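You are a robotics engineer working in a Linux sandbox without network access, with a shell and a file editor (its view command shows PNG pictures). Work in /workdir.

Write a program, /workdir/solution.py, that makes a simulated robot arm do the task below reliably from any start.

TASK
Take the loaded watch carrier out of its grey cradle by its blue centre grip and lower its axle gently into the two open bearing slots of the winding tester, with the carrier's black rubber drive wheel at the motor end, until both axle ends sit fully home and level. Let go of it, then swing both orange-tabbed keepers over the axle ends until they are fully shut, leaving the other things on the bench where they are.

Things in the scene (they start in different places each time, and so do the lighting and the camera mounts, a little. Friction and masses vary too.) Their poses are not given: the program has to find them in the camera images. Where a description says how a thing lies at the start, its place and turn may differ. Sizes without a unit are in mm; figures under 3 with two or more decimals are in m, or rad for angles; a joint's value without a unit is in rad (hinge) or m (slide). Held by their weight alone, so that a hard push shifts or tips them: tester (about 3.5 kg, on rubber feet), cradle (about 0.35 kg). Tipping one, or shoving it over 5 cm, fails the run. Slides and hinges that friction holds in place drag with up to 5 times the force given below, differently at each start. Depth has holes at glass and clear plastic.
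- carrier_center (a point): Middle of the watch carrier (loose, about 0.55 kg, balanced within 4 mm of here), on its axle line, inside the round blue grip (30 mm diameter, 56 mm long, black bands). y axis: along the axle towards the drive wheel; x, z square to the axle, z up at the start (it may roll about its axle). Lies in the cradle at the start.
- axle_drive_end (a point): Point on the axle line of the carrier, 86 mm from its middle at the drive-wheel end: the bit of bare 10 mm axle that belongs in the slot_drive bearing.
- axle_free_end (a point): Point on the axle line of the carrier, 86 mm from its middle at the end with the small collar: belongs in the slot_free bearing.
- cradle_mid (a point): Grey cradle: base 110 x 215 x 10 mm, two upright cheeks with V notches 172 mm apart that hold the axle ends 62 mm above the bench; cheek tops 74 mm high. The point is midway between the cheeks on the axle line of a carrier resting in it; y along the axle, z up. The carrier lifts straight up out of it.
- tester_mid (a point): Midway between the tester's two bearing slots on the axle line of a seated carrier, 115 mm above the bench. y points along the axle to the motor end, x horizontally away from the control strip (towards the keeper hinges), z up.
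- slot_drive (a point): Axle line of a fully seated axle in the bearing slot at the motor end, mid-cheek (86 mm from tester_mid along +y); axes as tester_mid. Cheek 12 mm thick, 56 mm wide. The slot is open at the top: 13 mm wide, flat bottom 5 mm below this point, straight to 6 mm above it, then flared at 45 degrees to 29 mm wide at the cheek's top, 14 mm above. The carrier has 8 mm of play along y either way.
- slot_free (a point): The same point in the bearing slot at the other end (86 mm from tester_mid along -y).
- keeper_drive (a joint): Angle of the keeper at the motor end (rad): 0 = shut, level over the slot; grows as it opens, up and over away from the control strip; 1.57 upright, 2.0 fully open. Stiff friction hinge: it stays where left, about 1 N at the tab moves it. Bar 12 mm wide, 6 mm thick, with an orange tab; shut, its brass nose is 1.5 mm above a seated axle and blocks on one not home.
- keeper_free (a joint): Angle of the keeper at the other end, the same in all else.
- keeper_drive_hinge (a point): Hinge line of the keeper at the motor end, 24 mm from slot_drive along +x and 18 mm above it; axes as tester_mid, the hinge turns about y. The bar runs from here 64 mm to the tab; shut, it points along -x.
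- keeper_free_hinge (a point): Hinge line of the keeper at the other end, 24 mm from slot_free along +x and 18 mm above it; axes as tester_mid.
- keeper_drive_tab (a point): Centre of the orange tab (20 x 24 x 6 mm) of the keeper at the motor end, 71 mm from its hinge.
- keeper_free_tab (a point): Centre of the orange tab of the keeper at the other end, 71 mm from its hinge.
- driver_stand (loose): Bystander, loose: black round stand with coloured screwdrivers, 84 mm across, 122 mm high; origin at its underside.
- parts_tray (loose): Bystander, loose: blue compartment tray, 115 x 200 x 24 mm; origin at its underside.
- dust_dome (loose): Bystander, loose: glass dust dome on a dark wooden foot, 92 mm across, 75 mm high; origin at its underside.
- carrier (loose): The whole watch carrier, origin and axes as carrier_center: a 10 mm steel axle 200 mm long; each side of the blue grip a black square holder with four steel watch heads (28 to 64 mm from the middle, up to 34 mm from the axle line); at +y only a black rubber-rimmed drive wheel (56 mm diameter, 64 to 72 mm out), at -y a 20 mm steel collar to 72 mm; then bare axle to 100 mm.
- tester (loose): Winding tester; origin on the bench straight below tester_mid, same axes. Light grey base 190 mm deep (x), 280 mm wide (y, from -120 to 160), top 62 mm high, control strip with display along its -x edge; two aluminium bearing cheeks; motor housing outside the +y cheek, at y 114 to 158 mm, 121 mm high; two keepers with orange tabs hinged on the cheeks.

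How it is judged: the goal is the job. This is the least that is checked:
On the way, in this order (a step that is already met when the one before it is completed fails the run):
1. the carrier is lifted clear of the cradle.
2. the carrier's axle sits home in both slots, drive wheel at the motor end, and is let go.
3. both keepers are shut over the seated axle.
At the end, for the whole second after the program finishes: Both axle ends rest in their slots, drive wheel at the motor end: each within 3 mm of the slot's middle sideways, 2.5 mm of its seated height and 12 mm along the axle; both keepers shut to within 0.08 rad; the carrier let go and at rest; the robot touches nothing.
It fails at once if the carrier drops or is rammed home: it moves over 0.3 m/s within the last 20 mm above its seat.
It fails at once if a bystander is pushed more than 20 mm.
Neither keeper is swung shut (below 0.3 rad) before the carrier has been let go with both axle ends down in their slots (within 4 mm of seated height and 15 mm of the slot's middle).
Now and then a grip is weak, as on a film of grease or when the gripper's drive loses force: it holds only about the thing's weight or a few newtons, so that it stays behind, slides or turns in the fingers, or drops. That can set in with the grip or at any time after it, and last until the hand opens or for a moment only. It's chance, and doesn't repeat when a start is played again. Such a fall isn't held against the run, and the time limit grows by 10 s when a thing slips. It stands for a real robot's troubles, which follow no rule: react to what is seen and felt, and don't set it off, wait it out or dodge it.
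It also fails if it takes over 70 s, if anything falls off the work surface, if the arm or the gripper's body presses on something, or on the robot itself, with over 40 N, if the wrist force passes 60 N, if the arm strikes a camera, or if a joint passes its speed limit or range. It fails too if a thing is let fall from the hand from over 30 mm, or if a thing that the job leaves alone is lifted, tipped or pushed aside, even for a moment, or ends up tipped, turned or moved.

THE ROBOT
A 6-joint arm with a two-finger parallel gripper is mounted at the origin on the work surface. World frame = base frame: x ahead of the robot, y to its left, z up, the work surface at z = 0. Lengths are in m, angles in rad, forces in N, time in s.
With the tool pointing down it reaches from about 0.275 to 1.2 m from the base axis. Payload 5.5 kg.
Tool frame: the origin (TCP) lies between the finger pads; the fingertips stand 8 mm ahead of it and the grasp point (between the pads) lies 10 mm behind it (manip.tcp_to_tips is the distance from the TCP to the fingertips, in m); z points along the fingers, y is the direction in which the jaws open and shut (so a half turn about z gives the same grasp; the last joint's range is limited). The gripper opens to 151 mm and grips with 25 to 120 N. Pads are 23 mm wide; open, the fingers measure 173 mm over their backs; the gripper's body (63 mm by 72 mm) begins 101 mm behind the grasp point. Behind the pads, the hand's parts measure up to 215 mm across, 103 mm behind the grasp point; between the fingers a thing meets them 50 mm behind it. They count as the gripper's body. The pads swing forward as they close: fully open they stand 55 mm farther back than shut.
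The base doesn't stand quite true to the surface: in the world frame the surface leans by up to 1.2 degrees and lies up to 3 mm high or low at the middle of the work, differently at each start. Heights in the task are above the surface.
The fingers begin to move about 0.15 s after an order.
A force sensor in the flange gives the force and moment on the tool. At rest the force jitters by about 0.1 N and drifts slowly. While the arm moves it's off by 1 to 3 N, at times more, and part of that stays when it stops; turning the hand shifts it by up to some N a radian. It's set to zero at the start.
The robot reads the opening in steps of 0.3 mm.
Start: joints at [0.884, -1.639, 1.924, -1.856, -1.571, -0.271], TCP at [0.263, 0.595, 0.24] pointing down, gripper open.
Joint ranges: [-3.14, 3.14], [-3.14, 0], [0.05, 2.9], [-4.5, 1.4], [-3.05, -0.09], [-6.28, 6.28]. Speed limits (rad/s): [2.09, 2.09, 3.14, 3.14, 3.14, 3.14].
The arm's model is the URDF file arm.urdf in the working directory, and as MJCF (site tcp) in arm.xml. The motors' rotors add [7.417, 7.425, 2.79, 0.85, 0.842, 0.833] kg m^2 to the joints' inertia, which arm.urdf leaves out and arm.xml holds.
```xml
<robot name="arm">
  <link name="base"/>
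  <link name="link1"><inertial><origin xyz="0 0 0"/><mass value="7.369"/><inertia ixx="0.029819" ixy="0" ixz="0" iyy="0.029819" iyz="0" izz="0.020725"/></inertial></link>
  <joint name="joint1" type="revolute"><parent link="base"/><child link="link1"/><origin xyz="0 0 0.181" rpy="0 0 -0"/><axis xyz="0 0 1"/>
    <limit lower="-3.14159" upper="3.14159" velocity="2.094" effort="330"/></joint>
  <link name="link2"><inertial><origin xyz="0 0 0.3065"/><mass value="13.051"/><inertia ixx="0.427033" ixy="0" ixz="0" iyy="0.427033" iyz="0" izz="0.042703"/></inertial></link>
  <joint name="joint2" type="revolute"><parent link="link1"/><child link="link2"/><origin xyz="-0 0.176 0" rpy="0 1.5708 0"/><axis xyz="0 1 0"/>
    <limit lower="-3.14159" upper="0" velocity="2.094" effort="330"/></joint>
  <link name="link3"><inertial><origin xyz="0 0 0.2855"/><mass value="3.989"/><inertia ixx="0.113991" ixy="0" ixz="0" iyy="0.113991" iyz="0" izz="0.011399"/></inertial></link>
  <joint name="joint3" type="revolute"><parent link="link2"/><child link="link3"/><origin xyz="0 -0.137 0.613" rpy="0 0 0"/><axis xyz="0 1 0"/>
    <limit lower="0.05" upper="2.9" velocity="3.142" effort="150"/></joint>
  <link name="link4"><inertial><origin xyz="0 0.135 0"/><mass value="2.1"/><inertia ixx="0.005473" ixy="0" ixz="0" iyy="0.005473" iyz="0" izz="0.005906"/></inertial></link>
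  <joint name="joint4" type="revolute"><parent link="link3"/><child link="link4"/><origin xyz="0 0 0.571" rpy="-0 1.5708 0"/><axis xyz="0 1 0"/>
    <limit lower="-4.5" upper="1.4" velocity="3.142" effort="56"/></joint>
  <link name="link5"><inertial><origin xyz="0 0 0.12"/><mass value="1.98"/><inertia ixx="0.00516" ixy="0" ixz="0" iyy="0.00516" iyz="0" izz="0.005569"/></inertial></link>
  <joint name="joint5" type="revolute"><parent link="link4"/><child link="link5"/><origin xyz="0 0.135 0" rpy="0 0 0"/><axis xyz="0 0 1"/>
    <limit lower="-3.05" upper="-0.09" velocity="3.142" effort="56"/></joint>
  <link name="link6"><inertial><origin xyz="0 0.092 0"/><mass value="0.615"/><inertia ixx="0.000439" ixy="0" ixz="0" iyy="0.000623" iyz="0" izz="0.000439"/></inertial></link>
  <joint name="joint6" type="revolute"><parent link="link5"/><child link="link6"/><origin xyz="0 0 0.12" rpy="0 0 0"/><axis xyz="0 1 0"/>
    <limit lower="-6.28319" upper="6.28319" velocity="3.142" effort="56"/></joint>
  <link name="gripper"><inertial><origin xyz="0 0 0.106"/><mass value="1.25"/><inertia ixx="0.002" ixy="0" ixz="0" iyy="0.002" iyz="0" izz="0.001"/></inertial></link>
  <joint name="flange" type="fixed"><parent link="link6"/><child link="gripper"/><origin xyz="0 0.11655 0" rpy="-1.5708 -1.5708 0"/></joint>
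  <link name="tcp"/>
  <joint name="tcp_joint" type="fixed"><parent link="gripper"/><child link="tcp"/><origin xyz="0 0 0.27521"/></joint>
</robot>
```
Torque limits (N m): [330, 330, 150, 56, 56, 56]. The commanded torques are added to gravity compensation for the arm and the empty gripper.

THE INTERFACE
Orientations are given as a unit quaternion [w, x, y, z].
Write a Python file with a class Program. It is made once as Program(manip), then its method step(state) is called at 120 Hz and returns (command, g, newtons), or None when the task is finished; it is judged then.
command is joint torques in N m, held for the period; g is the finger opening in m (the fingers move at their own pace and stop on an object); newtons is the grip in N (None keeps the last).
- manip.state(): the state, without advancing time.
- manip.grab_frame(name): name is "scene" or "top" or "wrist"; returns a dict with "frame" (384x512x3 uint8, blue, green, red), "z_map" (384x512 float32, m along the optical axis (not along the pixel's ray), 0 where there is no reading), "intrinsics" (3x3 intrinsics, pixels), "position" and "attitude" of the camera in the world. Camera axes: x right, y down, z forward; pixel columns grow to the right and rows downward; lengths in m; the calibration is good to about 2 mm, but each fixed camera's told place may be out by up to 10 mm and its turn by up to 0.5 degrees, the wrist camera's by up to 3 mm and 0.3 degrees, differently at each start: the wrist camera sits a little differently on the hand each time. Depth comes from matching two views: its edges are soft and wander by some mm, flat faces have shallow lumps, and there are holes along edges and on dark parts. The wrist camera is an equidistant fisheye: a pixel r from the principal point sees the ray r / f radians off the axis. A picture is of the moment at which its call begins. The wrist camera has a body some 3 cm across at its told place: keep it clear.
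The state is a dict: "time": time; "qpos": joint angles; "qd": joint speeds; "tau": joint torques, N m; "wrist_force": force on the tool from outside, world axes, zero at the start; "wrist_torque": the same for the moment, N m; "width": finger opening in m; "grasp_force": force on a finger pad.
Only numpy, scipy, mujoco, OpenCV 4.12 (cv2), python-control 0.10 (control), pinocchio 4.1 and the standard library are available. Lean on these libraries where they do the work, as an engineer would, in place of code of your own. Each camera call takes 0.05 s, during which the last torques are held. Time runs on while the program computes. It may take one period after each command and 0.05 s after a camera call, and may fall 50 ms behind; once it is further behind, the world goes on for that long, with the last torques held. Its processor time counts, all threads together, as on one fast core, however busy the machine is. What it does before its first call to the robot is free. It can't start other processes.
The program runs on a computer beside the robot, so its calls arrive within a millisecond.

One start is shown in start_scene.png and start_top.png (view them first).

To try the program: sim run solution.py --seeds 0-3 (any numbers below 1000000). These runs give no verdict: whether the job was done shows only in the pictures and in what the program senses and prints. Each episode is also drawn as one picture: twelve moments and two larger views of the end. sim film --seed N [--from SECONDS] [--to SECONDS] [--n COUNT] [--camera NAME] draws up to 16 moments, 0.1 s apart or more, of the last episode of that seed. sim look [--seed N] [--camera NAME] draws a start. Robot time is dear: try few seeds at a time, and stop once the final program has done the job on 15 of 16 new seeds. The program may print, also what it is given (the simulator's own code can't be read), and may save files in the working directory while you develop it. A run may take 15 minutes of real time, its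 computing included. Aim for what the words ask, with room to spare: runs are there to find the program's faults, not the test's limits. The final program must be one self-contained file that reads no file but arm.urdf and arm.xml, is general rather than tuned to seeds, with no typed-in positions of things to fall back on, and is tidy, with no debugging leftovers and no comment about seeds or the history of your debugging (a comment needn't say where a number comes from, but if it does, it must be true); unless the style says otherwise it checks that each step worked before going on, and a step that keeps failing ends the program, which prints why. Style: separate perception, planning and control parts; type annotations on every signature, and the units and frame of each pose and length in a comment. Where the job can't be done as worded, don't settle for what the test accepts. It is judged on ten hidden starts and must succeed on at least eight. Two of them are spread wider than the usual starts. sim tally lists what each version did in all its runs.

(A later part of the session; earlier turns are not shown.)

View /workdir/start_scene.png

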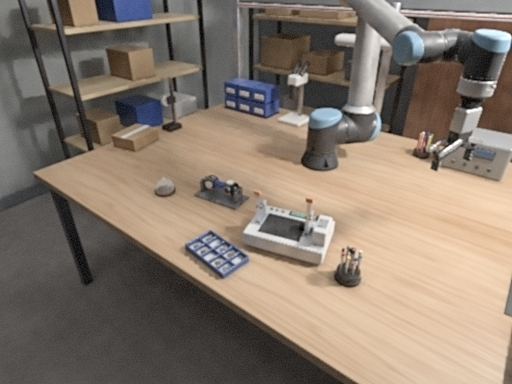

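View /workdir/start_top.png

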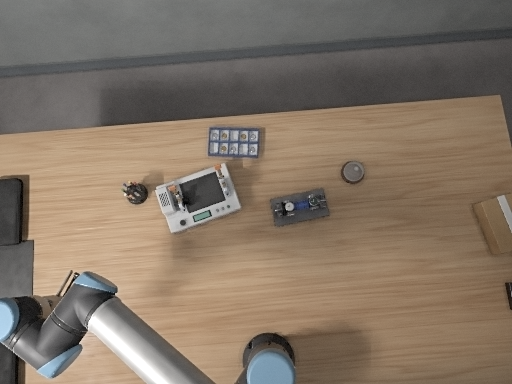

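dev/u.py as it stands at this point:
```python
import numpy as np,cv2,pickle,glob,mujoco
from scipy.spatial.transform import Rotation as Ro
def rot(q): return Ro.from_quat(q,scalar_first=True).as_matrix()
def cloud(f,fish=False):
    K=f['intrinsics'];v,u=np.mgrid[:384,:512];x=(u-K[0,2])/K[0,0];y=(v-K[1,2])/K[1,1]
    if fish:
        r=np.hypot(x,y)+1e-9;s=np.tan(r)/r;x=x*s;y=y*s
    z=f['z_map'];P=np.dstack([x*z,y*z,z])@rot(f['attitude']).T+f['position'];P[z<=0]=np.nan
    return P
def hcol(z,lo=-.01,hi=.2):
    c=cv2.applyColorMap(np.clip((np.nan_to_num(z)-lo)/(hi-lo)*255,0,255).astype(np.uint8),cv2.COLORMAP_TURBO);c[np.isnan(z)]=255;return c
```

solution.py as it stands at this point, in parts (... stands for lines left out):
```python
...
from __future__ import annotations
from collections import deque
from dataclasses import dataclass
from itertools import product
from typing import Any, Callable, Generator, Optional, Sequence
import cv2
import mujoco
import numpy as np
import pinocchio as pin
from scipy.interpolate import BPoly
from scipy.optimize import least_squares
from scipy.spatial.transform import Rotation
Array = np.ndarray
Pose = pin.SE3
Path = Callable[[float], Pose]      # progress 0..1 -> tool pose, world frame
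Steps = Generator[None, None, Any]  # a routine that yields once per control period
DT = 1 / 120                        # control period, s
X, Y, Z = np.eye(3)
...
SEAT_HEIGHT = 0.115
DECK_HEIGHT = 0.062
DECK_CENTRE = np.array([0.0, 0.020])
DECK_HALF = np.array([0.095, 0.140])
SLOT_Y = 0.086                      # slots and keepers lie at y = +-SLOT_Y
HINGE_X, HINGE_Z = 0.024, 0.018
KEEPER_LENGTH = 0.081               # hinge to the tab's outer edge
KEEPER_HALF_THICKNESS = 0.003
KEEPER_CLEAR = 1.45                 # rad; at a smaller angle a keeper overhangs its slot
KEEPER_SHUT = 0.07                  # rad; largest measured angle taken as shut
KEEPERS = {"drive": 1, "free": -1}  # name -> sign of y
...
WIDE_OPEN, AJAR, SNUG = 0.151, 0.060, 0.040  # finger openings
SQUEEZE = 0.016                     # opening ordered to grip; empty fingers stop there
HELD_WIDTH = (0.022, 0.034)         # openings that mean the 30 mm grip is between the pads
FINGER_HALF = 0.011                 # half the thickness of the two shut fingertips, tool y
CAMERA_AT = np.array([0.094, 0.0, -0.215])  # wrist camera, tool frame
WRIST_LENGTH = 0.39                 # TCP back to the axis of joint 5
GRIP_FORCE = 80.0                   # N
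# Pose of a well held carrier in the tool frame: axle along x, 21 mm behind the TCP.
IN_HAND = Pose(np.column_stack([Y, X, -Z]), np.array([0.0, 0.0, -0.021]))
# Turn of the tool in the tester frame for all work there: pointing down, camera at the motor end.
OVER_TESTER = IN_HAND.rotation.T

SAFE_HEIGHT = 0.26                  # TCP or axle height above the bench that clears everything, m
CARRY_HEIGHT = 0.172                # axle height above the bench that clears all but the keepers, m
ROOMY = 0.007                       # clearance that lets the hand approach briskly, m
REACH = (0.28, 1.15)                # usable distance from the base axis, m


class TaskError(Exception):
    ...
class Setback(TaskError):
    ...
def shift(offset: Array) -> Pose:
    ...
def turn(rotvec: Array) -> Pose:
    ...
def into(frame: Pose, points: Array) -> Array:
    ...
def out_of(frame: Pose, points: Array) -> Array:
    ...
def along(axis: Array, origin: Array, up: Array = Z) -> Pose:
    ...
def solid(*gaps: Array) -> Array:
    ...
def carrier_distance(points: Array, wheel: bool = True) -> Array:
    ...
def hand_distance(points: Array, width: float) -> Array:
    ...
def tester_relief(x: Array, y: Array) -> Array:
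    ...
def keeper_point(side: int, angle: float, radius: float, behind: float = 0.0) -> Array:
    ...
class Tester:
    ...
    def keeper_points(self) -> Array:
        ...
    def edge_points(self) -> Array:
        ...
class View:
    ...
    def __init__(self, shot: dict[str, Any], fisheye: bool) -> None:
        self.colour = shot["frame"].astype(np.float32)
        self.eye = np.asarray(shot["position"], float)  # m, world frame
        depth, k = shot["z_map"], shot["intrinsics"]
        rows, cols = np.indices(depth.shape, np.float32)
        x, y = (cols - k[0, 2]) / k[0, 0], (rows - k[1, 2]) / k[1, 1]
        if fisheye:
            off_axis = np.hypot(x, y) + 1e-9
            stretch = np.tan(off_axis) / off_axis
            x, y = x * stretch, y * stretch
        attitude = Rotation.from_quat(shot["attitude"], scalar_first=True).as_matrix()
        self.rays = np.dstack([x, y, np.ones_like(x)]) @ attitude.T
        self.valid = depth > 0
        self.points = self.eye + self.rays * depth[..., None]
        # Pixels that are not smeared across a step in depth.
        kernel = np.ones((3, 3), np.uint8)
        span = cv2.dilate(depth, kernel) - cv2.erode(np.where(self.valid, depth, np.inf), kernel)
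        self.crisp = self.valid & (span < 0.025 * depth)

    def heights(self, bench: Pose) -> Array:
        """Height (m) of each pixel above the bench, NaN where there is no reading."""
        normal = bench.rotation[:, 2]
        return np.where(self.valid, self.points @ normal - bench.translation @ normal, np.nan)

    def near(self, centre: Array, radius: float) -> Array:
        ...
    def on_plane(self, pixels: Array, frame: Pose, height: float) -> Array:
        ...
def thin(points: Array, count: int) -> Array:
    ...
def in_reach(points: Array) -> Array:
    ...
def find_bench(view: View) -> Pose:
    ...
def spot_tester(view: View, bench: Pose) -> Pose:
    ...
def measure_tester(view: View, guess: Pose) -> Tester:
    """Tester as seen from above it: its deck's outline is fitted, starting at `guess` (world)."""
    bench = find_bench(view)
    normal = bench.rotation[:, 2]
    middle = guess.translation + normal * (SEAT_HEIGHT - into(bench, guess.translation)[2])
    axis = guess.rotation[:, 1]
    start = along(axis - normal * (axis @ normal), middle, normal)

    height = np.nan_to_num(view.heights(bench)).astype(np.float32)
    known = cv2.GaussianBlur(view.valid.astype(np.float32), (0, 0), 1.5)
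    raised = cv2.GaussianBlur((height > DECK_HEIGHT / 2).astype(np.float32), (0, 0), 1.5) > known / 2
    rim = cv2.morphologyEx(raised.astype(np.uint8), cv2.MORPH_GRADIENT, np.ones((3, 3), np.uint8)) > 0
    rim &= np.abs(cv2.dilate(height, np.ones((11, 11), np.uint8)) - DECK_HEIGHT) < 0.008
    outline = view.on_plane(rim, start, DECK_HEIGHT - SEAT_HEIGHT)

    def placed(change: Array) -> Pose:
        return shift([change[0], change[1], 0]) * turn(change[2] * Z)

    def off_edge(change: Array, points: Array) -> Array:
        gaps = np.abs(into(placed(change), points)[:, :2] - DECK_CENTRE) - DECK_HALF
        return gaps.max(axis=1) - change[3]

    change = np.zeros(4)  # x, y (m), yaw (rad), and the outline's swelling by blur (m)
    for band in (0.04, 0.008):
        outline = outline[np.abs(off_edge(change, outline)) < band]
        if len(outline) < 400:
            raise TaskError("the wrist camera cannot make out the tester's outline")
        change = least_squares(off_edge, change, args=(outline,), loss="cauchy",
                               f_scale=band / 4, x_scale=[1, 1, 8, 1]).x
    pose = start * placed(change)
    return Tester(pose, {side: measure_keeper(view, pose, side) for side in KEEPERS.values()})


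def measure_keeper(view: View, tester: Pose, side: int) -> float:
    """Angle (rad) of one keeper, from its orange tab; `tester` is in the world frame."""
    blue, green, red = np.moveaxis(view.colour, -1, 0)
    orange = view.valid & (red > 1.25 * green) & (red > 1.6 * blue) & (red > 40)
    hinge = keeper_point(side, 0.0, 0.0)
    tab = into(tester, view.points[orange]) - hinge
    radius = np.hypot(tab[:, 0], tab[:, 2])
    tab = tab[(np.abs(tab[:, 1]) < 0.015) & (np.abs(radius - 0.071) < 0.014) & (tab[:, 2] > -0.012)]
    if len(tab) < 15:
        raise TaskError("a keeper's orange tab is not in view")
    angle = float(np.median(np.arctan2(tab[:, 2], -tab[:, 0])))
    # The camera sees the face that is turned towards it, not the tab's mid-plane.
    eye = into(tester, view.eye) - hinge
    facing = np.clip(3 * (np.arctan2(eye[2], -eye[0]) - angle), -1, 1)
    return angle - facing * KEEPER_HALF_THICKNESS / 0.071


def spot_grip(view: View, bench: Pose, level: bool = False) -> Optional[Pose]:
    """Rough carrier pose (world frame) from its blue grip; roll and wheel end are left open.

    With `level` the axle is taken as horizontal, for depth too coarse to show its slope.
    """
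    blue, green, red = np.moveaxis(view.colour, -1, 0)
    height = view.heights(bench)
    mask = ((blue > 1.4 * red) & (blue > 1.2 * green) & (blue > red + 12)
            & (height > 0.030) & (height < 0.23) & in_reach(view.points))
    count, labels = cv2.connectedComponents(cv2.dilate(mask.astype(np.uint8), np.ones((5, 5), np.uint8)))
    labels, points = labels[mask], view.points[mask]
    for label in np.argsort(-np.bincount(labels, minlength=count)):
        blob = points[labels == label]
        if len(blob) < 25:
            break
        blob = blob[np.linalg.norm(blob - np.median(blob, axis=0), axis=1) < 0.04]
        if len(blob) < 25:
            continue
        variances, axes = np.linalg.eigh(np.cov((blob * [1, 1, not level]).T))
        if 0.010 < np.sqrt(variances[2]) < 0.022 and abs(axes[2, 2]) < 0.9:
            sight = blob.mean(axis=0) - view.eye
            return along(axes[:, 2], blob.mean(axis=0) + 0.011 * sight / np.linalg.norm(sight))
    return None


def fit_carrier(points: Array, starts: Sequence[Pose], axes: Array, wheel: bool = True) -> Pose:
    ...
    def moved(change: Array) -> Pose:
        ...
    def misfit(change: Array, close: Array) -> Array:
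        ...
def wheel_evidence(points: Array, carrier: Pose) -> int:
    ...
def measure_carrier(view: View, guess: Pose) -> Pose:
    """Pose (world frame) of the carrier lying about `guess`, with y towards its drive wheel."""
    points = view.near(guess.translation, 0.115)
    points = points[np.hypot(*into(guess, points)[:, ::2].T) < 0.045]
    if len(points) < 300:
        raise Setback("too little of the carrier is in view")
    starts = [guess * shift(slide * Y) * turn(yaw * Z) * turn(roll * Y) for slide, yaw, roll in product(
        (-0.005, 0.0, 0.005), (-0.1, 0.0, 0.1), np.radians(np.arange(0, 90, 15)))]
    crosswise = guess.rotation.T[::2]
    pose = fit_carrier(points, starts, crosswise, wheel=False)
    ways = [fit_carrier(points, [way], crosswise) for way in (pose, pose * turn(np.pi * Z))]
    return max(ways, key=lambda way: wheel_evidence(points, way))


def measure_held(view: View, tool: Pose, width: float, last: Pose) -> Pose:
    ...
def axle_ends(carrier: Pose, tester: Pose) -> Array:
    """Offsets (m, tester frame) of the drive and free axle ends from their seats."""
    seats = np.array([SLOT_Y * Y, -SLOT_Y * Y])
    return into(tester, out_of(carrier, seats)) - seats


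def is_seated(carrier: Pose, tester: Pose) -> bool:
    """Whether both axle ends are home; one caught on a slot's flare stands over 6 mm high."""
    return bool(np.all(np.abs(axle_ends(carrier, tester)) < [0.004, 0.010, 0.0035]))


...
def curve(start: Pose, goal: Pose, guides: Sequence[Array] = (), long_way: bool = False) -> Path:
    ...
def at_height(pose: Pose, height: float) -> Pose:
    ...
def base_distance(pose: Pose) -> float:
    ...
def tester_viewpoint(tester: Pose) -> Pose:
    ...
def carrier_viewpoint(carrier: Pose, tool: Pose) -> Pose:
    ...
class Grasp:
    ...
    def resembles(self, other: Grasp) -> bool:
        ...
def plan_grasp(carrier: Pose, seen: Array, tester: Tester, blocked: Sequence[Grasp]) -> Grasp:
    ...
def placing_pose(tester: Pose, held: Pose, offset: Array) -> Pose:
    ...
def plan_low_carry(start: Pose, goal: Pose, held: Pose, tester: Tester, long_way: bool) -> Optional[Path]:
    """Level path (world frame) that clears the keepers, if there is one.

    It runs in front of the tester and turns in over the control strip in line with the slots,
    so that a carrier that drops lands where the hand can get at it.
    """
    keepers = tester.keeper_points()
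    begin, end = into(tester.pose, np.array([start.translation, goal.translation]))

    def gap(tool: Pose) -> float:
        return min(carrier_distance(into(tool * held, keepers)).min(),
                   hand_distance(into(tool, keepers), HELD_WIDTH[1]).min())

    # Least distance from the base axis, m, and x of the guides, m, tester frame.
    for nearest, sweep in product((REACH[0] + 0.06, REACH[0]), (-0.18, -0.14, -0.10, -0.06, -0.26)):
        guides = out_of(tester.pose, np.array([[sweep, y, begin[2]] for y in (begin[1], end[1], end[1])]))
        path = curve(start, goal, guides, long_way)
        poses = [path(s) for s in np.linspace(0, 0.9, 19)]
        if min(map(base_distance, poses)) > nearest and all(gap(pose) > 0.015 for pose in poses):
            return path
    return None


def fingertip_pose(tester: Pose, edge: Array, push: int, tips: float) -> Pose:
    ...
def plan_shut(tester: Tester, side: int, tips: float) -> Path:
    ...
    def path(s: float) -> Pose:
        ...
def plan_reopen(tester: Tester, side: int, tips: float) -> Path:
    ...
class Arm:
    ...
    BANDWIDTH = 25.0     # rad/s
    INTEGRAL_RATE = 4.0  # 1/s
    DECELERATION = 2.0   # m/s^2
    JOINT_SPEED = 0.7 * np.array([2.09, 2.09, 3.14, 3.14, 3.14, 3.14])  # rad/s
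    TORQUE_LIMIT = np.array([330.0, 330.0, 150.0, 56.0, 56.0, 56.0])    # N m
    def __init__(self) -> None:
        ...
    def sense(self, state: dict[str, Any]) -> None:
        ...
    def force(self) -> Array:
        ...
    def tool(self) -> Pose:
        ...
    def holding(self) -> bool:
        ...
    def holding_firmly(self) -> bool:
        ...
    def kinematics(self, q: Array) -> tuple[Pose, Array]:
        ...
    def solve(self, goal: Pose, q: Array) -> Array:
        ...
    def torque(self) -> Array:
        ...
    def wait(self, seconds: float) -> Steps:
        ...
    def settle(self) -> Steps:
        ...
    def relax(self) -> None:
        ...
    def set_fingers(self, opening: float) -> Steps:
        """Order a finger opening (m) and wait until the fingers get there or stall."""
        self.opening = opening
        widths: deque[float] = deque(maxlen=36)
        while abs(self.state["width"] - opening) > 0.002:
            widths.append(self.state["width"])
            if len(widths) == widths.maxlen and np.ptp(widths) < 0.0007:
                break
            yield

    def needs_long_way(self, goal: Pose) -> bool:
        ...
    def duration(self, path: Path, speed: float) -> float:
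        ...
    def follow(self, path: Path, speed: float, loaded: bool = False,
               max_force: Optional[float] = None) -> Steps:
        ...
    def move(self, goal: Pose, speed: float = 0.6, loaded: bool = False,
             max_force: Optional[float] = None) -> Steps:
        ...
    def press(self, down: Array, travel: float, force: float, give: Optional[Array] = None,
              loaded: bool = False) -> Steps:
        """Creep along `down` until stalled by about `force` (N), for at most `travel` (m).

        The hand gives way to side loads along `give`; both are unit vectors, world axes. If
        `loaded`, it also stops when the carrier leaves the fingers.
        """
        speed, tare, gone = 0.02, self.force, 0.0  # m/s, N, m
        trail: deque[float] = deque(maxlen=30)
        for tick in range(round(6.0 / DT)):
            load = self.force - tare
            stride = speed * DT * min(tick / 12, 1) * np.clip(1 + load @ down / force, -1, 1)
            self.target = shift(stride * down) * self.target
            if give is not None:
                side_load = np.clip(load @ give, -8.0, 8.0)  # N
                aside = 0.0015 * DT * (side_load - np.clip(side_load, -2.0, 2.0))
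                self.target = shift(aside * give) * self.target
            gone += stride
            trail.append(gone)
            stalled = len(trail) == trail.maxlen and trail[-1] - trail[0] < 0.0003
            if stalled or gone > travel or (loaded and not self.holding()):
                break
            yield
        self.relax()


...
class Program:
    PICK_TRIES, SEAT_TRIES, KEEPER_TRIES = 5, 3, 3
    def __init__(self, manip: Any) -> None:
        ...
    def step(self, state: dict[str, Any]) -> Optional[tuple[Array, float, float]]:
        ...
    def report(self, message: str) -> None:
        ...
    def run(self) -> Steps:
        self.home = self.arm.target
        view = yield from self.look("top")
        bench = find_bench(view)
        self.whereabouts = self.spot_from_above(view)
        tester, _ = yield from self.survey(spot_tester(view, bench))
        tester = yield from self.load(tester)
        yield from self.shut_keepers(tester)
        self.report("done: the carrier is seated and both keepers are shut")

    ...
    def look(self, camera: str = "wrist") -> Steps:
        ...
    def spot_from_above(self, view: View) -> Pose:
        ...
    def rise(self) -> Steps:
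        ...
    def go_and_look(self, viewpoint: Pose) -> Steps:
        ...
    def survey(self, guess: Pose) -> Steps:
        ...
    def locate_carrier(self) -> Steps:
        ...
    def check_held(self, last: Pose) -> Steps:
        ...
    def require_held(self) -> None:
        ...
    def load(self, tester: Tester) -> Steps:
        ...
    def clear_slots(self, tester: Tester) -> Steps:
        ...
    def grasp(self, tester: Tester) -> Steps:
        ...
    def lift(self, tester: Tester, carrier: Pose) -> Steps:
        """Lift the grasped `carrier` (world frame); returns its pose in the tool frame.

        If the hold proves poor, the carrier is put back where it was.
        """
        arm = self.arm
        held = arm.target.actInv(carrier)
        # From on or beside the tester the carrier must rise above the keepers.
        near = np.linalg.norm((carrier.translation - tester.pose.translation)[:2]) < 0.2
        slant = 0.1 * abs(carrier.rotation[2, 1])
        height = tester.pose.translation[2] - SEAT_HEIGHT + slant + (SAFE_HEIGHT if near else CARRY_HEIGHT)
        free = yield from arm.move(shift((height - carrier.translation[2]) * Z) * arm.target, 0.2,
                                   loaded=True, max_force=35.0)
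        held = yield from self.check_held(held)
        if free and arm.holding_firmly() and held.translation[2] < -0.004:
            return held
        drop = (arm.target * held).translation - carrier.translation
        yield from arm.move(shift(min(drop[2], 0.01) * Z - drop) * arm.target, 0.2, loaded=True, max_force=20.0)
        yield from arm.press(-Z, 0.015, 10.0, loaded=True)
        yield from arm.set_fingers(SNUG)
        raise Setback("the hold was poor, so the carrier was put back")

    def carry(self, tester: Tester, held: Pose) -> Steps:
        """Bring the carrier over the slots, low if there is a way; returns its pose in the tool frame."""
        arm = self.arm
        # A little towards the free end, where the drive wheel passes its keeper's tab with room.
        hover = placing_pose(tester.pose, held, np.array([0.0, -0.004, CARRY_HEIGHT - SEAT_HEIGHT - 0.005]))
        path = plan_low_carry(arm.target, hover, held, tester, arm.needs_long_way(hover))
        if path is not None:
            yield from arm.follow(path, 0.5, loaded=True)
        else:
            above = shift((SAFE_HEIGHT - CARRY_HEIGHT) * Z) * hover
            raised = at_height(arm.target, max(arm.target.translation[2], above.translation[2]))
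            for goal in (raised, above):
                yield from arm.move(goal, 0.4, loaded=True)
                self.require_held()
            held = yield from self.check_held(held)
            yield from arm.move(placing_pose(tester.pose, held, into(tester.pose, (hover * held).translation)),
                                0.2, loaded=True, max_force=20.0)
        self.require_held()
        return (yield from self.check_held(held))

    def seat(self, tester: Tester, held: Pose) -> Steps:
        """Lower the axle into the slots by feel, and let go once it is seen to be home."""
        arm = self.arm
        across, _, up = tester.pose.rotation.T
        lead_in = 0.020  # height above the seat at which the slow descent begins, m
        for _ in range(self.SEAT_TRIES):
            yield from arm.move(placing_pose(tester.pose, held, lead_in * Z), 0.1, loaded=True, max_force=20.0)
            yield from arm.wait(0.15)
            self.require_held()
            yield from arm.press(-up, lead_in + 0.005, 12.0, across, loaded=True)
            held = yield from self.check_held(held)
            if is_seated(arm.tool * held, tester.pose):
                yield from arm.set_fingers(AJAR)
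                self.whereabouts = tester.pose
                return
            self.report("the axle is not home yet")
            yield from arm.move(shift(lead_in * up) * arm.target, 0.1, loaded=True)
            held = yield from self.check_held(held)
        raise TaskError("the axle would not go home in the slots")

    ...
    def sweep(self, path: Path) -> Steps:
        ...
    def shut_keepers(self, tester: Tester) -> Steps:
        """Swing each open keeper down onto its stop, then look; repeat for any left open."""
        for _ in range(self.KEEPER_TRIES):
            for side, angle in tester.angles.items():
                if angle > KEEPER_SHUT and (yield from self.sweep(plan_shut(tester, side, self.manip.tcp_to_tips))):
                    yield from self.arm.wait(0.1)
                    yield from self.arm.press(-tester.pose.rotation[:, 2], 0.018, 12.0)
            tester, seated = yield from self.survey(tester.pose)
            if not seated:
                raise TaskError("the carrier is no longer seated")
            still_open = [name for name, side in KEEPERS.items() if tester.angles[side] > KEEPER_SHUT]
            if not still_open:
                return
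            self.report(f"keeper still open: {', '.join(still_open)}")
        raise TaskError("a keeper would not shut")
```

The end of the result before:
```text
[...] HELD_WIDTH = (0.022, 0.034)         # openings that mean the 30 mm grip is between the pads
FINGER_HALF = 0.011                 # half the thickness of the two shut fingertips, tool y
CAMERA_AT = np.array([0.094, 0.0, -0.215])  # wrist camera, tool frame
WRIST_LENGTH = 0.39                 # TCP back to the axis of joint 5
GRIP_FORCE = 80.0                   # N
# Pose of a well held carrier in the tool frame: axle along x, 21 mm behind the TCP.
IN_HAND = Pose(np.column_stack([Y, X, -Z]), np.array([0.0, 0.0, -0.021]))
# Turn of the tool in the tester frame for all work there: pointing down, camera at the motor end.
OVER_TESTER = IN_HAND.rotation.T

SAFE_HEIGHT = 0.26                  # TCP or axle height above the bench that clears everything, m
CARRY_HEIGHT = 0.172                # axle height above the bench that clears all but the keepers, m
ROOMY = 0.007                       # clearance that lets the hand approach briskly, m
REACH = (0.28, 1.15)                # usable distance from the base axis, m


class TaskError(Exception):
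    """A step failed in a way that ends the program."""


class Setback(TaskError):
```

```bash
cd /workdir; python - <<'E'
s=open('solution.py').read()
def rep(a,b):
    global s
    assert s.count(a)==1,a
    s=s.replace(a,b)
rep('''        bench = find_bench(view)
        self.whereabouts = self.spot_from_above(view)
        tester, _ = yield from self.survey(spot_tester(view, bench))
''','''        carrier = self.spot_from_above(view)
        tester, _ = yield from self.survey(spot_tester(view, find_bench(view)))
        self.whereabouts = carrier
''')
rep('''    return max(ways, key=lambda way: wheel_evidence(points, way))
''','''    evidence = [wheel_evidence(points, way) for way in ways]
    if max(evidence) < 15 + 1.5 * min(evidence):
        raise Setback("the carrier's drive wheel cannot be made out")
    return ways[int(np.argmax(evidence))]
''')
rep('''        while abs(self.state["width"] - opening) > 0.002:
            widths.append(self.state["width"])
            if len(widths) == widths.maxlen and np.ptp(widths) < 0.0007:
                break
''','''        for _ in range(round(2.0 / DT)):
            widths.append(self.state["width"])
            stalled = len(widths) == widths.maxlen and np.ptp(widths) < 0.0007
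            if stalled or abs(widths[-1] - opening) < 0.002:
                break
''')
rep('''        drop = (arm.target * held).translation - carrier.translation
        yield from arm.move(shift(min(drop[2], 0.01) * Z - drop) * arm.target, 0.2, loaded=True, max_force=20.0)
''','''        raised = (arm.target * held).translation - carrier.translation  # m, world axes
        nearly_down = shift(min(raised[2], 0.01) * Z - raised) * arm.target
        yield from arm.move(nearly_down, 0.2, loaded=True, max_force=20.0)
''')
rep('''        slant = 0.1 * abs(carrier.rotation[2, 1])
''','''        slant = 0.1 * abs(carrier.rotation[2, 1])  # how far the lower axle end hangs down, m
''')
rep('''        hover = placing_pose(tester.pose, held, np.array([0.0, -0.004, CARRY_HEIGHT - SEAT_HEIGHT - 0.005]))
''','''        offset = np.array([0.0, -0.004, CARRY_HEIGHT - SEAT_HEIGHT - 0.005])  # m, tester frame
        hover = placing_pose(tester.pose, held, offset)
''')
rep('''            yield from arm.move(placing_pose(tester.pose, held, into(tester.pose, (hover * held).translation)),
                                0.2, loaded=True, max_force=20.0)
''','''            yield from arm.move(placing_pose(tester.pose, held, offset), 0.2, loaded=True, max_force=20.0)
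''')
rep('''            yield from arm.move(placing_pose(tester.pose, held, lead_in * Z), 0.1, loaded=True, max_force=20.0)
''','''            poised = placing_pose(tester.pose, held, lead_in * Z)
            yield from arm.move(poised, 0.1, loaded=True, max_force=20.0)
''')
rep('''                if angle > KEEPER_SHUT and (yield from self.sweep(plan_shut(tester, side, self.manip.tcp_to_tips))):
''','''                if angle <= KEEPER_SHUT:
                    continue
                if (yield from self.sweep(plan_shut(tester, side, self.manip.tcp_to_tips))):
''')
rep('''"""Whether both axle ends are home; one caught on a slot's flare stands over 6 mm high."""''','''"""Whether both axle ends are home (poses in the world frame).

    An end caught on a slot's flare stands over 6 mm high.
    """''')
rep('''"""Offsets (m, tester frame) of the drive and free axle ends from their seats."""''','''"""Offsets (m, tester frame) of both axle ends from their seats; poses in the world frame."""''')
rep('''"""Height (m) of each pixel above the bench, NaN where there is no reading."""''','''"""Height (m) of each pixel above `bench` (world frame), NaN where there is no reading."""''')
rep('''"""Bring the carrier over the slots, low if there is a way; returns its pose in the tool frame."""''','''"""Bring the carrier, `held` in the tool frame, over the slots; returns that pose anew."""''')
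rep('''"""Lower the axle into the slots by feel, and let go once it is seen to be home."""''','''"""Lower the carrier, `held` in the tool frame, by feel; let go once it is seen to be home."""''')
rep('''    so that a carrier that drops lands where the hand can get at it.
''','''    so that a carrier that drops lands where the hand can get at it. `start` and `goal` are tool
    poses in the world frame, `held` is the carrier's pose in the tool frame.
''')
rep("SAFE_HEIGHT = 0.26                  # TCP or axle height above the bench that clears everything, m","SAFE_HEIGHT = 0.26                  # TCP or axle height that clears everything on the bench, m")
rep("speed, tare, gone = 0.02, self.force, 0.0  # m/s, N, m","speed, tare, gone = 0.02, self.force, 0.0  # m/s, N (world axes), m")
open('solution.py','w').write(s)
E
(cat solution.py dev/hook.py; echo "def plan_low_carry(*a): return None") > dev/x1.py; sim run dev/x1.py --seeds 20 | grep -v drawn
```

```text
seed 20: ran (31.81 s, 0.27 s of it while the program computed)
  peaks (forces smoothed over 0.04 s; joint_speed as a share of its limit): {'wrist_N': 15.26, 'joint_speed': 0.7}
  printed:
      3.7 s  measure_tester [ 521.  -275.5  121. ] yaw 91.0 el -1.0 keepers 1.669 1.633
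      5.1 s  measure_carrier [475.6 126.8  61.4] yaw 109.3 el -1.0 wheel 91/0
      6.8 s  measure_carrier [475.8 126.6  61.6] yaw 109.5 el -1.1 wheel 418/0
     10.3 s  measure_held [  0.4  -0.5 -20.1] yaw 0.0 el 0.1 Fz -5.3 grip 81 w 26.8
     13.1 s  measure_held [  0.4  -0.6 -20.1] yaw 0.0 el 0.1 Fz -4.8 grip 81 w 26.8
     14.3 s  measure_held [  0.4  -0.6 -20.1] yaw 0.0 el 0.1 Fz -5.0 grip 81 w 26.8
     16.7 s  press None moved [  0.7  -0.8 -20.9] F [-1.7  1.7 13. ]
     16.9 s  measure_held [  0.4  -0.6 -20.1] yaw 0.0 el 0.0 Fz 4.3 grip 82 w 26.8
     16.9 s  is_seated True [ 0.5 -0.5 -0.9  0.5 -0.5 -0.8]
     19.1 s  measure_tester [ 521.1 -274.9  121.1] yaw 90.9 el -0.9 keepers 1.670 1.640
     19.1 s  measure_carrier [ 521.2 -276.7  120.6] yaw 91.3 el -1.0 wheel 218/0
     19.1 s  is_seated True [-0.4 -1.9 -0.6  0.6 -1.9 -0.4]
     19.1 s  the carrier is seated
     23.5 s  press None moved [-0.1 -0.3 -9.4] F [-7.8  2.3 12.7]
     28.2 s  press None moved [ -0.   -0.5 -10.1] F [-6.4  2.  12.5]
     30.3 s  measure_tester [ 521.1 -275.   121.1] yaw 90.8 el -0.9 keepers 0.017 0.018
     30.3 s  measure_carrier [ 520.9 -277.2  120.5] yaw 91.2 el -1.0 wheel 206/0
     30.3 s  is_seated True [-0.7 -2.1 -0.7  0.4 -2.1 -0.4]
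     30.3 s  done: the carrier is seated and both keepers are shut
    log 524
1 run
```

```bash
cd /workdir; sim run solution.py --seeds 1000-1007; sim run solution.py --seeds 1008-1015
```

```text
seed 1000: ran (31.75 s)
  peaks (forces smoothed over 0.04 s; joint_speed as a share of its limit): {'wrist_N': 13.93, 'joint_speed': 0.7}
  printed:
     18.5 s  the carrier is seated
     30.4 s  done: the carrier is seated and both keepers are shut
seed 1001: ran (28.87 s)
  peaks (forces smoothed over 0.04 s; joint_speed as a share of its limit): {'wrist_N': 14.28, 'joint_speed': 0.62}
  printed:
     16.6 s  the carrier is seated
     27.5 s  done: the carrier is seated and both keepers are shut
seed 1002: ran (31.44 s)
  peaks (forces smoothed over 0.04 s; joint_speed as a share of its limit): {'wrist_N': 15.12, 'joint_speed': 0.69}
  printed:
     18.5 s  the carrier is seated
     30.1 s  done: the carrier is seated and both keepers are shut
seed 1003: ran (29.61 s)
  peaks (forces smoothed over 0.04 s; joint_speed as a share of its limit): {'wrist_N': 14.63, 'joint_speed': 0.53}
  printed:
     16.8 s  the carrier is seated
     28.3 s  done: the carrier is seated and both keepers are shut
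seed 1004: ran (31.79 s)
  peaks (forces smoothed over 0.04 s; joint_speed as a share of its limit): {'wrist_N': 14.43, 'joint_speed': 0.63}
  printed:
     19.1 s  the carrier is seated
     30.4 s  done: the carrier is seated and both keepers are shut
seed 1005: ran (30.0 s)
  peaks (forces smoothed over 0.04 s; joint_speed as a share of its limit): {'wrist_N': 15.26, 'joint_speed': 0.6}
  printed:
     17.1 s  the carrier is seated
     28.6 s  done: the carrier is seated and both keepers are shut
seed 1006: ran (31.13 s)
  peaks (forces smoothed over 0.04 s; joint_speed as a share of its limit): {'wrist_N': 13.93, 'joint_speed': 0.7}
  printed:
     18.4 s  the carrier is seated
     29.8 s  done: the carrier is seated and both keepers are shut
seed 1007: ran (30.99 s, 0.05 s of it while the program computed)
  peaks (forces smoothed over 0.04 s; joint_speed as a share of its limit): {'wrist_N': 15.84, 'joint_speed': 0.58}
  printed:
     18.1 s  the carrier is seated
     29.6 s  done: the carrier is seated and both keepers are shut
seed 1000 drawn, picture: /workdir/pics/film_39_1000.png
seed 1001 drawn, picture: /workdir/pics/film_39_1001.png
seed 1002 drawn, picture: /workdir/pics/film_39_1002.png
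seed 1003 drawn, picture: /workdir/pics/film_39_1003.png
seed 1004 drawn, picture: /workdir/pics/film_39_1004.png
seed 1005 drawn, picture: /workdir/pics/film_39_1005.png
seed 1006 drawn, picture: /workdir/pics/film_39_1006.png
seed 1007 drawn, picture: /workdir/pics/film_39_1007.png
8 run
seed 1008: ran (33.07 s)
  peaks (forces smoothed over 0.04 s; joint_speed as a share of its limit): {'wrist_N': 14.83, 'joint_speed': 0.69}
  printed:
     19.9 s  the carrier is seated
     31.7 s  done: the carrier is seated and both keepers are shut
seed 1009: ran (30.27 s)
  peaks (forces smoothed over 0.04 s; joint_speed as a share of its limit): {'wrist_N': 14.81, 'joint_speed': 0.59}
  printed:
     18.0 s  the carrier is seated
     28.9 s  done: the carrier is seated and both keepers are shut
seed 1010: ran (1.56 s)
  peaks (forces smoothed over 0.04 s; joint_speed as a share of its limit): {'wrist_N': 0.52, 'joint_speed': 0.0}
  printed:
      0.2 s  giving up: the top camera shows no carrier
seed 1011: ran (29.87 s)
  peaks (forces smoothed over 0.04 s; joint_speed as a share of its limit): {'wrist_N': 14.39, 'joint_speed': 0.63}
  printed:
     17.5 s  the carrier is seated
     28.5 s  done: the carrier is seated and both keepers are shut
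seed 1012: ran (30.16 s)
  peaks (forces smoothed over 0.04 s; joint_speed as a share of its limit): {'wrist_N': 15.04, 'joint_speed': 0.58}
  printed:
     17.4 s  the carrier is seated
     28.8 s  done: the carrier is seated and both keepers are shut
seed 1013: ran (29.85 s)
  peaks (forces smoothed over 0.04 s; joint_speed as a share of its limit): {'wrist_N': 15.94, 'joint_speed': 0.62}
  printed:
     16.7 s  the carrier is seated
     28.5 s  done: the carrier is seated and both keepers are shut
seed 1014: ran (30.61 s)
  peaks (forces smoothed over 0.04 s; joint_speed as a share of its limit): {'wrist_N': 15.18, 'joint_speed': 0.65}
  printed:
     17.8 s  the carrier is seated
     29.3 s  done: the carrier is seated and both keepers are shut
seed 1015: ran (30.34 s)
  peaks (forces smoothed over 0.04 s; joint_speed as a share of its limit): {'wrist_N': 14.47, 'joint_speed': 0.67}
  printed:
     17.4 s  the carrier is seated
     29.0 s  done: the carrier is seated and both keepers are shut
seed 1008 drawn, picture: /workdir/pics/film_47_1008.png
seed 1009 drawn, picture: /workdir/pics/film_47_1009.png
seed 1010 drawn, picture: /workdir/pics/film_47_1010.png
seed 1011 drawn, picture: /workdir/pics/film_47_1011.png
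seed 1012 drawn, picture: /workdir/pics/film_47_1012.png
seed 1013 drawn, picture: /workdir/pics/film_47_1013.png
seed 1014 drawn, picture: /workdir/pics/film_47_1014.png
seed 1015 drawn, picture: /workdir/pics/film_47_1015.png
8 run
```

```bash
cd /workdir; cat solution.py dev/hook.py > dev/logged.py; sim run dev/logged.py --seeds 1010 | tee o.txt; id=$(grep 'log ' o.txt | awk '{print $2}'); rm o.txt; cat > dev/t3.py <<E
import sys,pickle,glob;sys.path.insert(0,'/workdir');sys.path.insert(0,'/workdir/dev')
from solution import *
from u import hcol
np.set_printoptions(precision=3,suppress=True,linewidth=200)
for p in ['data/run_$id.pkl']+sorted(glob.glob('data/run_*')):
  for f in pickle.load(open(p,'rb'))[0]:
    if f['n']!='top': continue
    view=View(f,False);b=find_bench(view);blue, green, red = np.moveaxis(view.colour, -1, 0);height=view.heights(b)
    c=(blue > 1.4 * red) & (blue > 1.2 * green) & (blue > red + 12)
    mask = c& (height > 0.030) & (height < 0.23) & in_reach(view.points)
    n,L=cv2.connectedComponents(cv2.dilate(mask.astype(np.uint8), np.ones((5, 5), np.uint8)));L=L[mask];P=view.points[mask]
    o=np.argsort(-np.bincount(L,minlength=n))[:3];print(p,[(int((L==k).sum()),np.sqrt(np.linalg.eigvalsh(np.cov(P[L==k][:,:2].T))).round(4).tolist()) for k in o if (L==k).sum()>3],view.colour[mask][L==o[0]].mean(0))
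    if '$id' in p:
        s=np.s_[110:270,110:400];m=np.dstack([c,mask,mask]).astype(np.uint8)*255
        cv2.imwrite('m.png',cv2.resize(np.vstack([f['frame'][s],hcol(height)[s],m[s]]),None,fx=4,fy=4,interpolation=0))
E
python dev/t3.py
```

View /workdir/m.png

```text
seed 1010: ran (1.56 s)
  peaks (forces smoothed over 0.04 s; joint_speed as a share of its limit): {'wrist_N': 0.52, 'joint_speed': 0.0}
  printed:
      0.2 s  giving up: the top camera shows no carrier
    log 18824
seed 1010 drawn, picture: /workdir/pics/film_48_1010.png
1 run
data/run_18824.pkl [(45, [0.0049, 0.01])] [117.444  82.689  78.956]
data/run_15474.pkl [(91, [0.007, 0.0143])] [93.209 64.132 58.341]
data/run_16787.pkl [(125, [0.0089, 0.0164])] [97.872 63.792 52.696]
data/run_18100.pkl [(116, [0.0082, 0.0168])] [103.103  67.716  56.509]
data/run_18824.pkl [(45, [0.0049, 0.01])] [117.444  82.689  78.956]
data/run_19658.pkl [(83, [0.007, 0.0141])] [109.747  76.06   67.976]
data/run_19658.pkl [(65, [0.0057, 0.0147])] [113.615  80.338  73.   ]
data/run_21116.pkl [(116, [0.0082, 0.0168])] [103.103  67.716  56.509]
data/run_22197.pkl [(121, [0.008, 0.0171])] [101.017  66.686  55.198]
data/run_23461.pkl [(94, [0.009, 0.0142])] [117.915  79.989  71.681]
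data/run_23461.pkl [(81, [0.0061, 0.0137])] [120.691  81.704  74.42 ]
data/run_24517.pkl [(114, [0.0083, 0.017])] [108.579  73.605  63.246]
data/run_25894.pkl [(94, [0.009, 0.0142])] [117.915  79.989  71.681]
data/run_27122.pkl [(83, [0.0061, 0.0139])] [108.446  75.711  69.241]
data/run_28237.pkl [(123, [0.0085, 0.018])] [106.813  67.528  51.935]
data/run_29548.pkl [(77, [0.0066, 0.013])] [103.519  71.545  66.857]
data/run_30756.pkl [(83, [0.0061, 0.0139])] [108.446  75.711  69.241]
data/run_31638.pkl [(136, [0.0082, 0.017])] [92.816 58.279 47.588]
data/run_4155.pkl [(115, [0.0069, 0.0153])] [102.209  67.183  56.513]
data/run_4156.pkl [(108, [0.008, 0.0163])] [94.435 65.157 55.194]
data/run_524.pkl [(136, [0.0082, 0.017])] [92.816 58.279 47.588]
data/run_6428.pkl [(110, [0.0075, 0.0168])] [94.073 63.055 52.645]
data/run_6429.pkl [(111, [0.0083, 0.0162])] [82.27  52.847 45.667]
data/run_6430.pkl [(110, [0.0089, 0.0165])] [94.382 62.255 52.636]
data/run_6432.pkl [(139, [0.009, 0.0168])] [84.612 53.957 44.446]
data/run_8021.pkl [(72, [0.0068, 0.0122])] [101.708  70.694  66.417]
data/run_8209.pkl [(129, [0.0089, 0.0171])] [102.186  64.519  53.256]
data/run_8218.pkl [(118, [0.007, 0.0166])] [83.051 54.636 46.068]
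data/run_8389.pkl [(104, [0.006, 0.0168])] [94.798 63.356 54.596]
```

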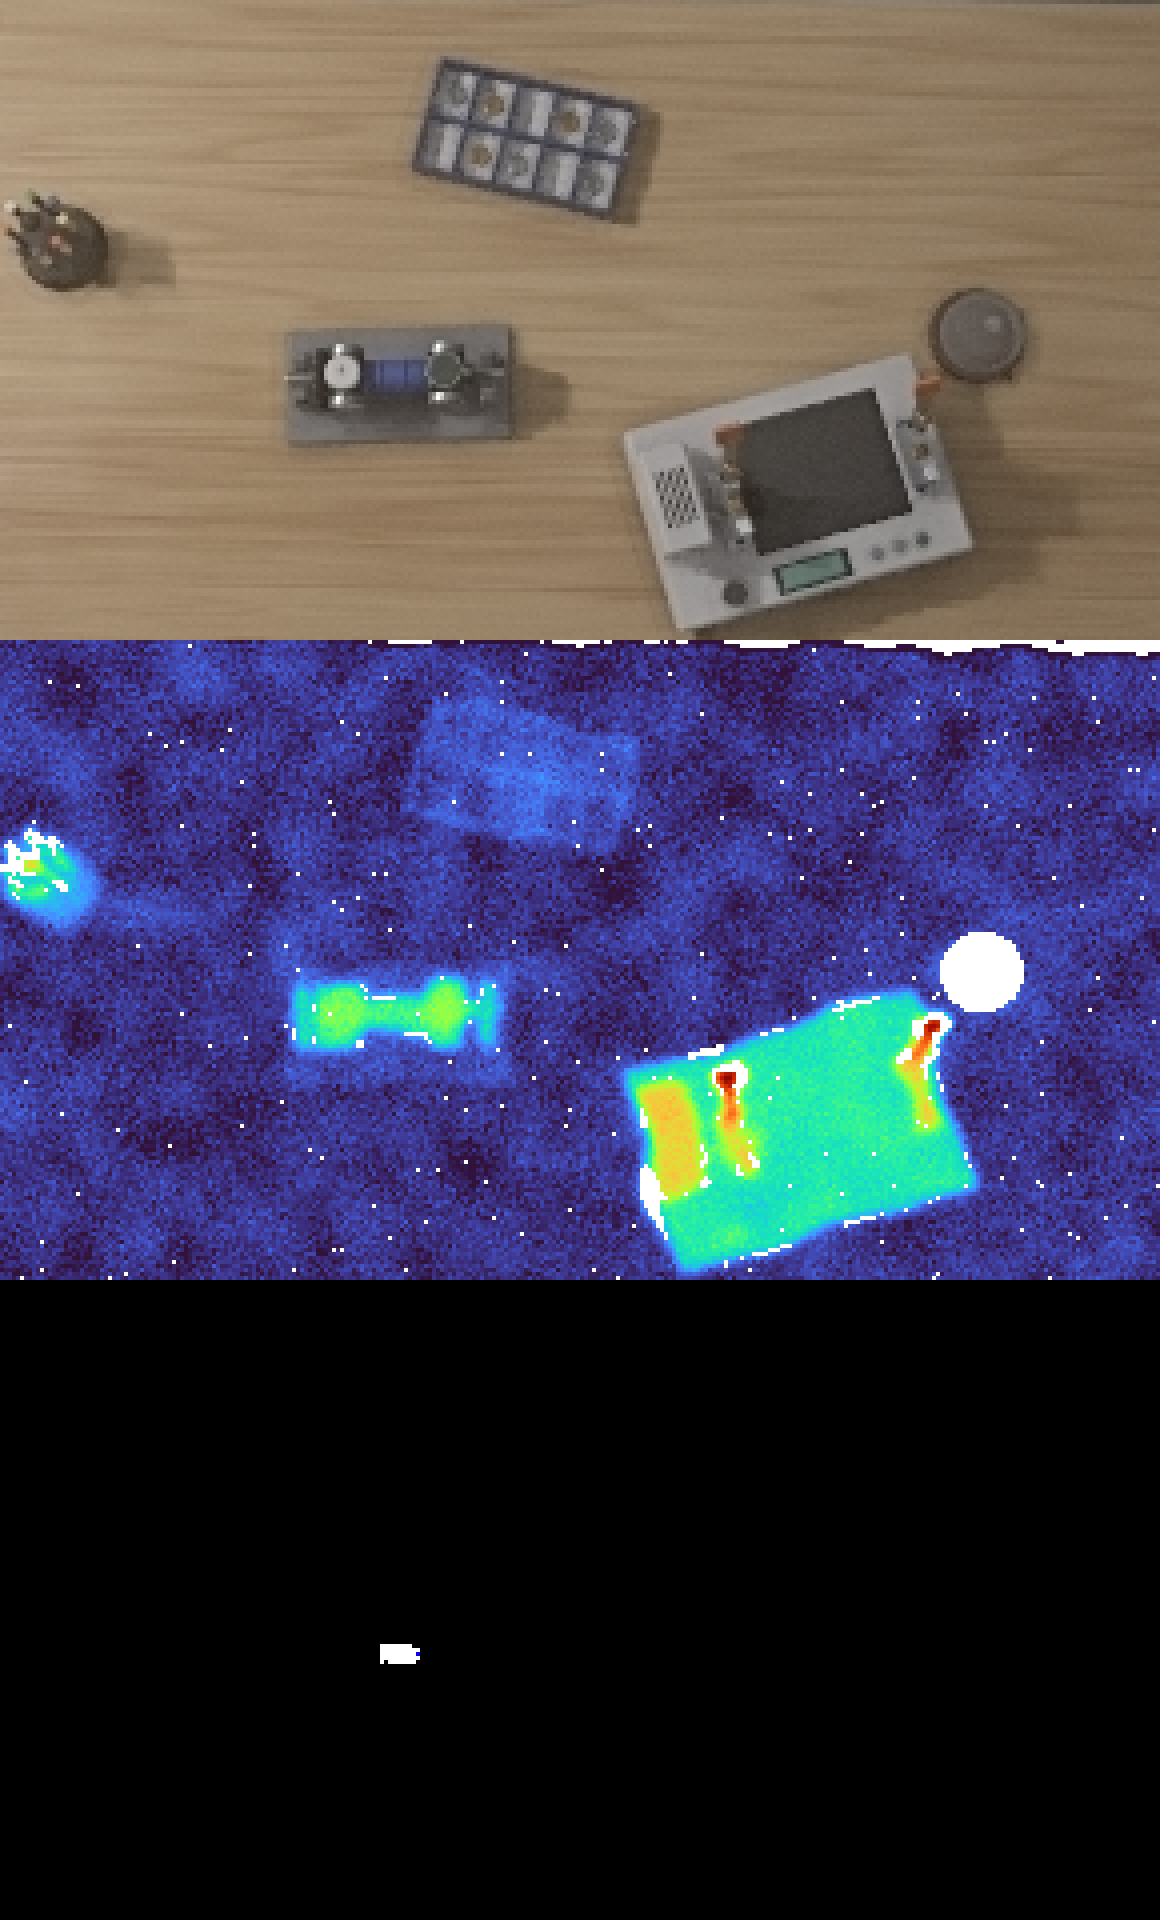

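```bash
cd /workdir; cp solution.py dev/old.py; python - <<'E'
s=open('solution.py').read()
def rep(a,b):
    global s
    assert s.count(a)==1,a
    s=s.replace(a,b)
rep('''        self.colour = shot["frame"].astype(np.float32)
''','''        blue, green, red = np.moveaxis(np.log(shot["frame"].astype(np.float32) + 15), -1, 0)
        self.blueness, self.redness = blue - (red + green) / 2, red - (blue + green) / 2
''')
rep('''    blue, green, red = np.moveaxis(view.colour, -1, 0)
    height = view.heights(bench)
    mask = ((blue > 1.4 * red) & (blue > 1.2 * green) & (blue > red + 12)
            & (height > 0.030) & (height < 0.23) & in_reach(view.points))
''','''    height = view.heights(bench)
    raised = (height > 0.030) & (height < 0.23) & in_reach(view.points)
    if not raised.any():
        return None
    # Most raised things are grey, which tells the light's own colour.
    blueness = np.where(raised, view.blueness - np.median(view.blueness[raised]), 0)
    mask = blueness > max(0.45 * cv2.blur(blueness, (5, 5)).max(), 0.1)
''')
rep("0.010 < np.sqrt(variances[2]) < 0.022","0.009 < np.sqrt(variances[2]) < 0.022")
rep('''    blue, green, red = np.moveaxis(view.colour, -1, 0)
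    orange = view.valid & (red > 1.25 * green) & (red > 1.6 * blue) & (red > 40)
    hinge = keeper_point(side, 0.0, 0.0)
    tab = into(tester, view.points[orange]) - hinge
    radius = np.hypot(tab[:, 0], tab[:, 2])
    tab = tab[(np.abs(tab[:, 1]) < 0.015) & (np.abs(radius - 0.071) < 0.014) & (tab[:, 2] > -0.012)]
    if len(tab) < 15:
        raise TaskError("a keeper's orange tab is not in view")
''','''    hinge = keeper_point(side, 0.0, 0.0)
    points, redness = into(tester, view.points[view.valid]) - hinge, view.redness[view.valid]
    on_deck = np.abs(points[:, 2] + hinge[2] + SEAT_HEIGHT - DECK_HEIGHT) < 0.004
    orange = redness > np.median(redness[on_deck]) + 0.2  # the grey deck tells the light's colour
    radius = np.hypot(points[:, 0], points[:, 2])
    tab = points[orange & (np.abs(points[:, 1]) < 0.015) & (np.abs(radius - 0.071) < 0.014)
                 & (points[:, 2] > -0.012)]
    if len(tab) < 15:
        raise TaskError("a keeper's orange tab is not in view")
''')
open('solution.py','w').write(s)
E
cat > dev/t4.py <<'E'
import sys,pickle,glob;sys.path[:0]=['/workdir','/workdir/dev']
import solution as S,old as O,numpy as np
def tint(f,g,haze):
    f=dict(f);im=f['frame'].astype(float);m=im.mean(2,keepdims=True);f['frame']=np.clip((im*(1-haze)+m*haze)*g,0,255).astype(np.uint8);return f
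T=[([1,1,1],0),([.75,.95,1.1],.35),([1.2,1,.85],.35),([.5,.5,.5],.2),([1.4,1.4,1.4],.2)]
n=0;dg=[];dk=[];sd=[]
for p in sorted(glob.glob('data/run_*')):
  fr=pickle.load(open(p,'rb'))[0];v=O.View(fr[0],False);guess=O.spot_tester(v,O.find_bench(v))
  for i,f in enumerate(fr):
    top=f['n']=='top'
    if not top and f['st']['width']<.14: continue
    v=O.View(f,not top);b=O.find_bench(v);ref=O.spot_grip(v,b,top);K=None
    if not top and np.linalg.norm((O.tester_viewpoint(guess)*O.shift(O.CAMERA_AT)).translation-v.eye)<.035: K=O.measure_tester(v,guess)
    for k,t in enumerate(T):
        w=S.View(tint(f,*t),not top);g=S.spot_grip(w,b,top);n+=1
        if (g is None)!=(ref is None): print(p,i,f['n'],k,'old',ref and ref.translation.round(3),'new',g and g.translation.round(3))
        elif g is not None:
            dg.append((np.linalg.norm(g.translation-ref.translation),np.arccos(min(1,abs(g.rotation[:,1]@ref.rotation[:,1]))),top))
            if dg[-1][0]>.006 or (dg[-1][1]>.15 and not top): print(p,i,f['n'],k,dg[-1])
        if K: dk+= [S.measure_keeper(w,K.pose,s)-K.angles[s] for s in(1,-1)]
dg=np.array(dg);print(n,dg[dg[:,2]==1].max(0),dg[dg[:,2]==0].max(0),len(dk),min(dk),max(dk))
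E
OMP_NUM_THREADS=1 python dev/t4.py
```

```text
data/run_15474.pkl 1 wrist 1 old None new [0.499 0.201 0.07 ]
data/run_16787.pkl 1 wrist 1 old None new [0.497 0.159 0.058]
data/run_18100.pkl 1 wrist 1 old None new [ 0.429 -0.069  0.067]
data/run_18824.pkl 0 top 0 old None new [0.543 0.158 0.06 ]
data/run_18824.pkl 0 top 1 old None new [0.542 0.159 0.061]
data/run_18824.pkl 0 top 2 old None new [0.543 0.158 0.06 ]
data/run_18824.pkl 0 top 3 old None new [0.543 0.157 0.06 ]
data/run_18824.pkl 0 top 4 old None new [0.543 0.158 0.06 ]
data/run_19658.pkl 1 wrist 1 old None new [ 0.52  -0.201  0.071]
data/run_19658.pkl 5 wrist 1 old None new [ 0.516 -0.2    0.071]
data/run_19658.pkl 6 wrist 0 old None new [ 0.482 -0.017  0.05 ]
data/run_19658.pkl 6 wrist 1 old None new [ 0.482 -0.017  0.05 ]
data/run_19658.pkl 6 wrist 2 old None new [ 0.482 -0.017  0.051]
data/run_19658.pkl 6 wrist 3 old None new [ 0.482 -0.017  0.05 ]
data/run_19658.pkl 6 wrist 4 old None new [ 0.482 -0.018  0.05 ]
data/run_21116.pkl 1 wrist 1 old None new [ 0.429 -0.069  0.067]
data/run_23461.pkl 5 wrist 0 old None new [0.203 0.063 0.035]
data/run_23461.pkl 5 wrist 1 old None new [0.203 0.064 0.035]
data/run_23461.pkl 5 wrist 2 old None new [0.203 0.063 0.035]
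data/run_23461.pkl 5 wrist 3 old None new [0.203 0.063 0.035]
data/run_23461.pkl 5 wrist 4 old None new [0.203 0.063 0.035]
data/run_27122.pkl 1 wrist 1 old None new [0.585 0.271 0.071]
data/run_28237.pkl 1 wrist 1 old None new [ 0.523 -0.088  0.07 ]
data/run_28237.pkl 4 wrist 1 old None new [ 0.525 -0.089  0.072]
data/run_28237.pkl 5 wrist 1 old None new [ 0.519 -0.087  0.07 ]
data/run_30756.pkl 1 wrist 1 old None new [0.585 0.271 0.071]
data/run_4155.pkl 1 wrist 1 old None new [0.545 0.317 0.068]
data/run_6428.pkl 1 wrist 1 old None new [0.507 0.355 0.065]
data/run_6429.pkl 1 wrist 1 old None new [0.556 0.204 0.064]
data/run_6430.pkl 1 wrist 1 old None new [ 0.568 -0.088  0.058]
data/run_6432.pkl 1 wrist 1 old None new [ 0.453 -0.208  0.058]
data/run_8021.pkl 1 wrist 1 old None new [0.52  0.252 0.074]
data/run_8209.pkl 1 wrist 1 old None new [ 0.562 -0.17   0.063]
data/run_8218.pkl 1 wrist 1 old None new [0.466 0.267 0.065]
data/run_8389.pkl 1 wrist 1 old None new [ 0.127 -0.948  0.038]
760 [0.00428314 0.08532825 1.        ] [0.00165328 0.08741282 0.        ] 830 -0.012924741425081487 0.005448555277281386
```

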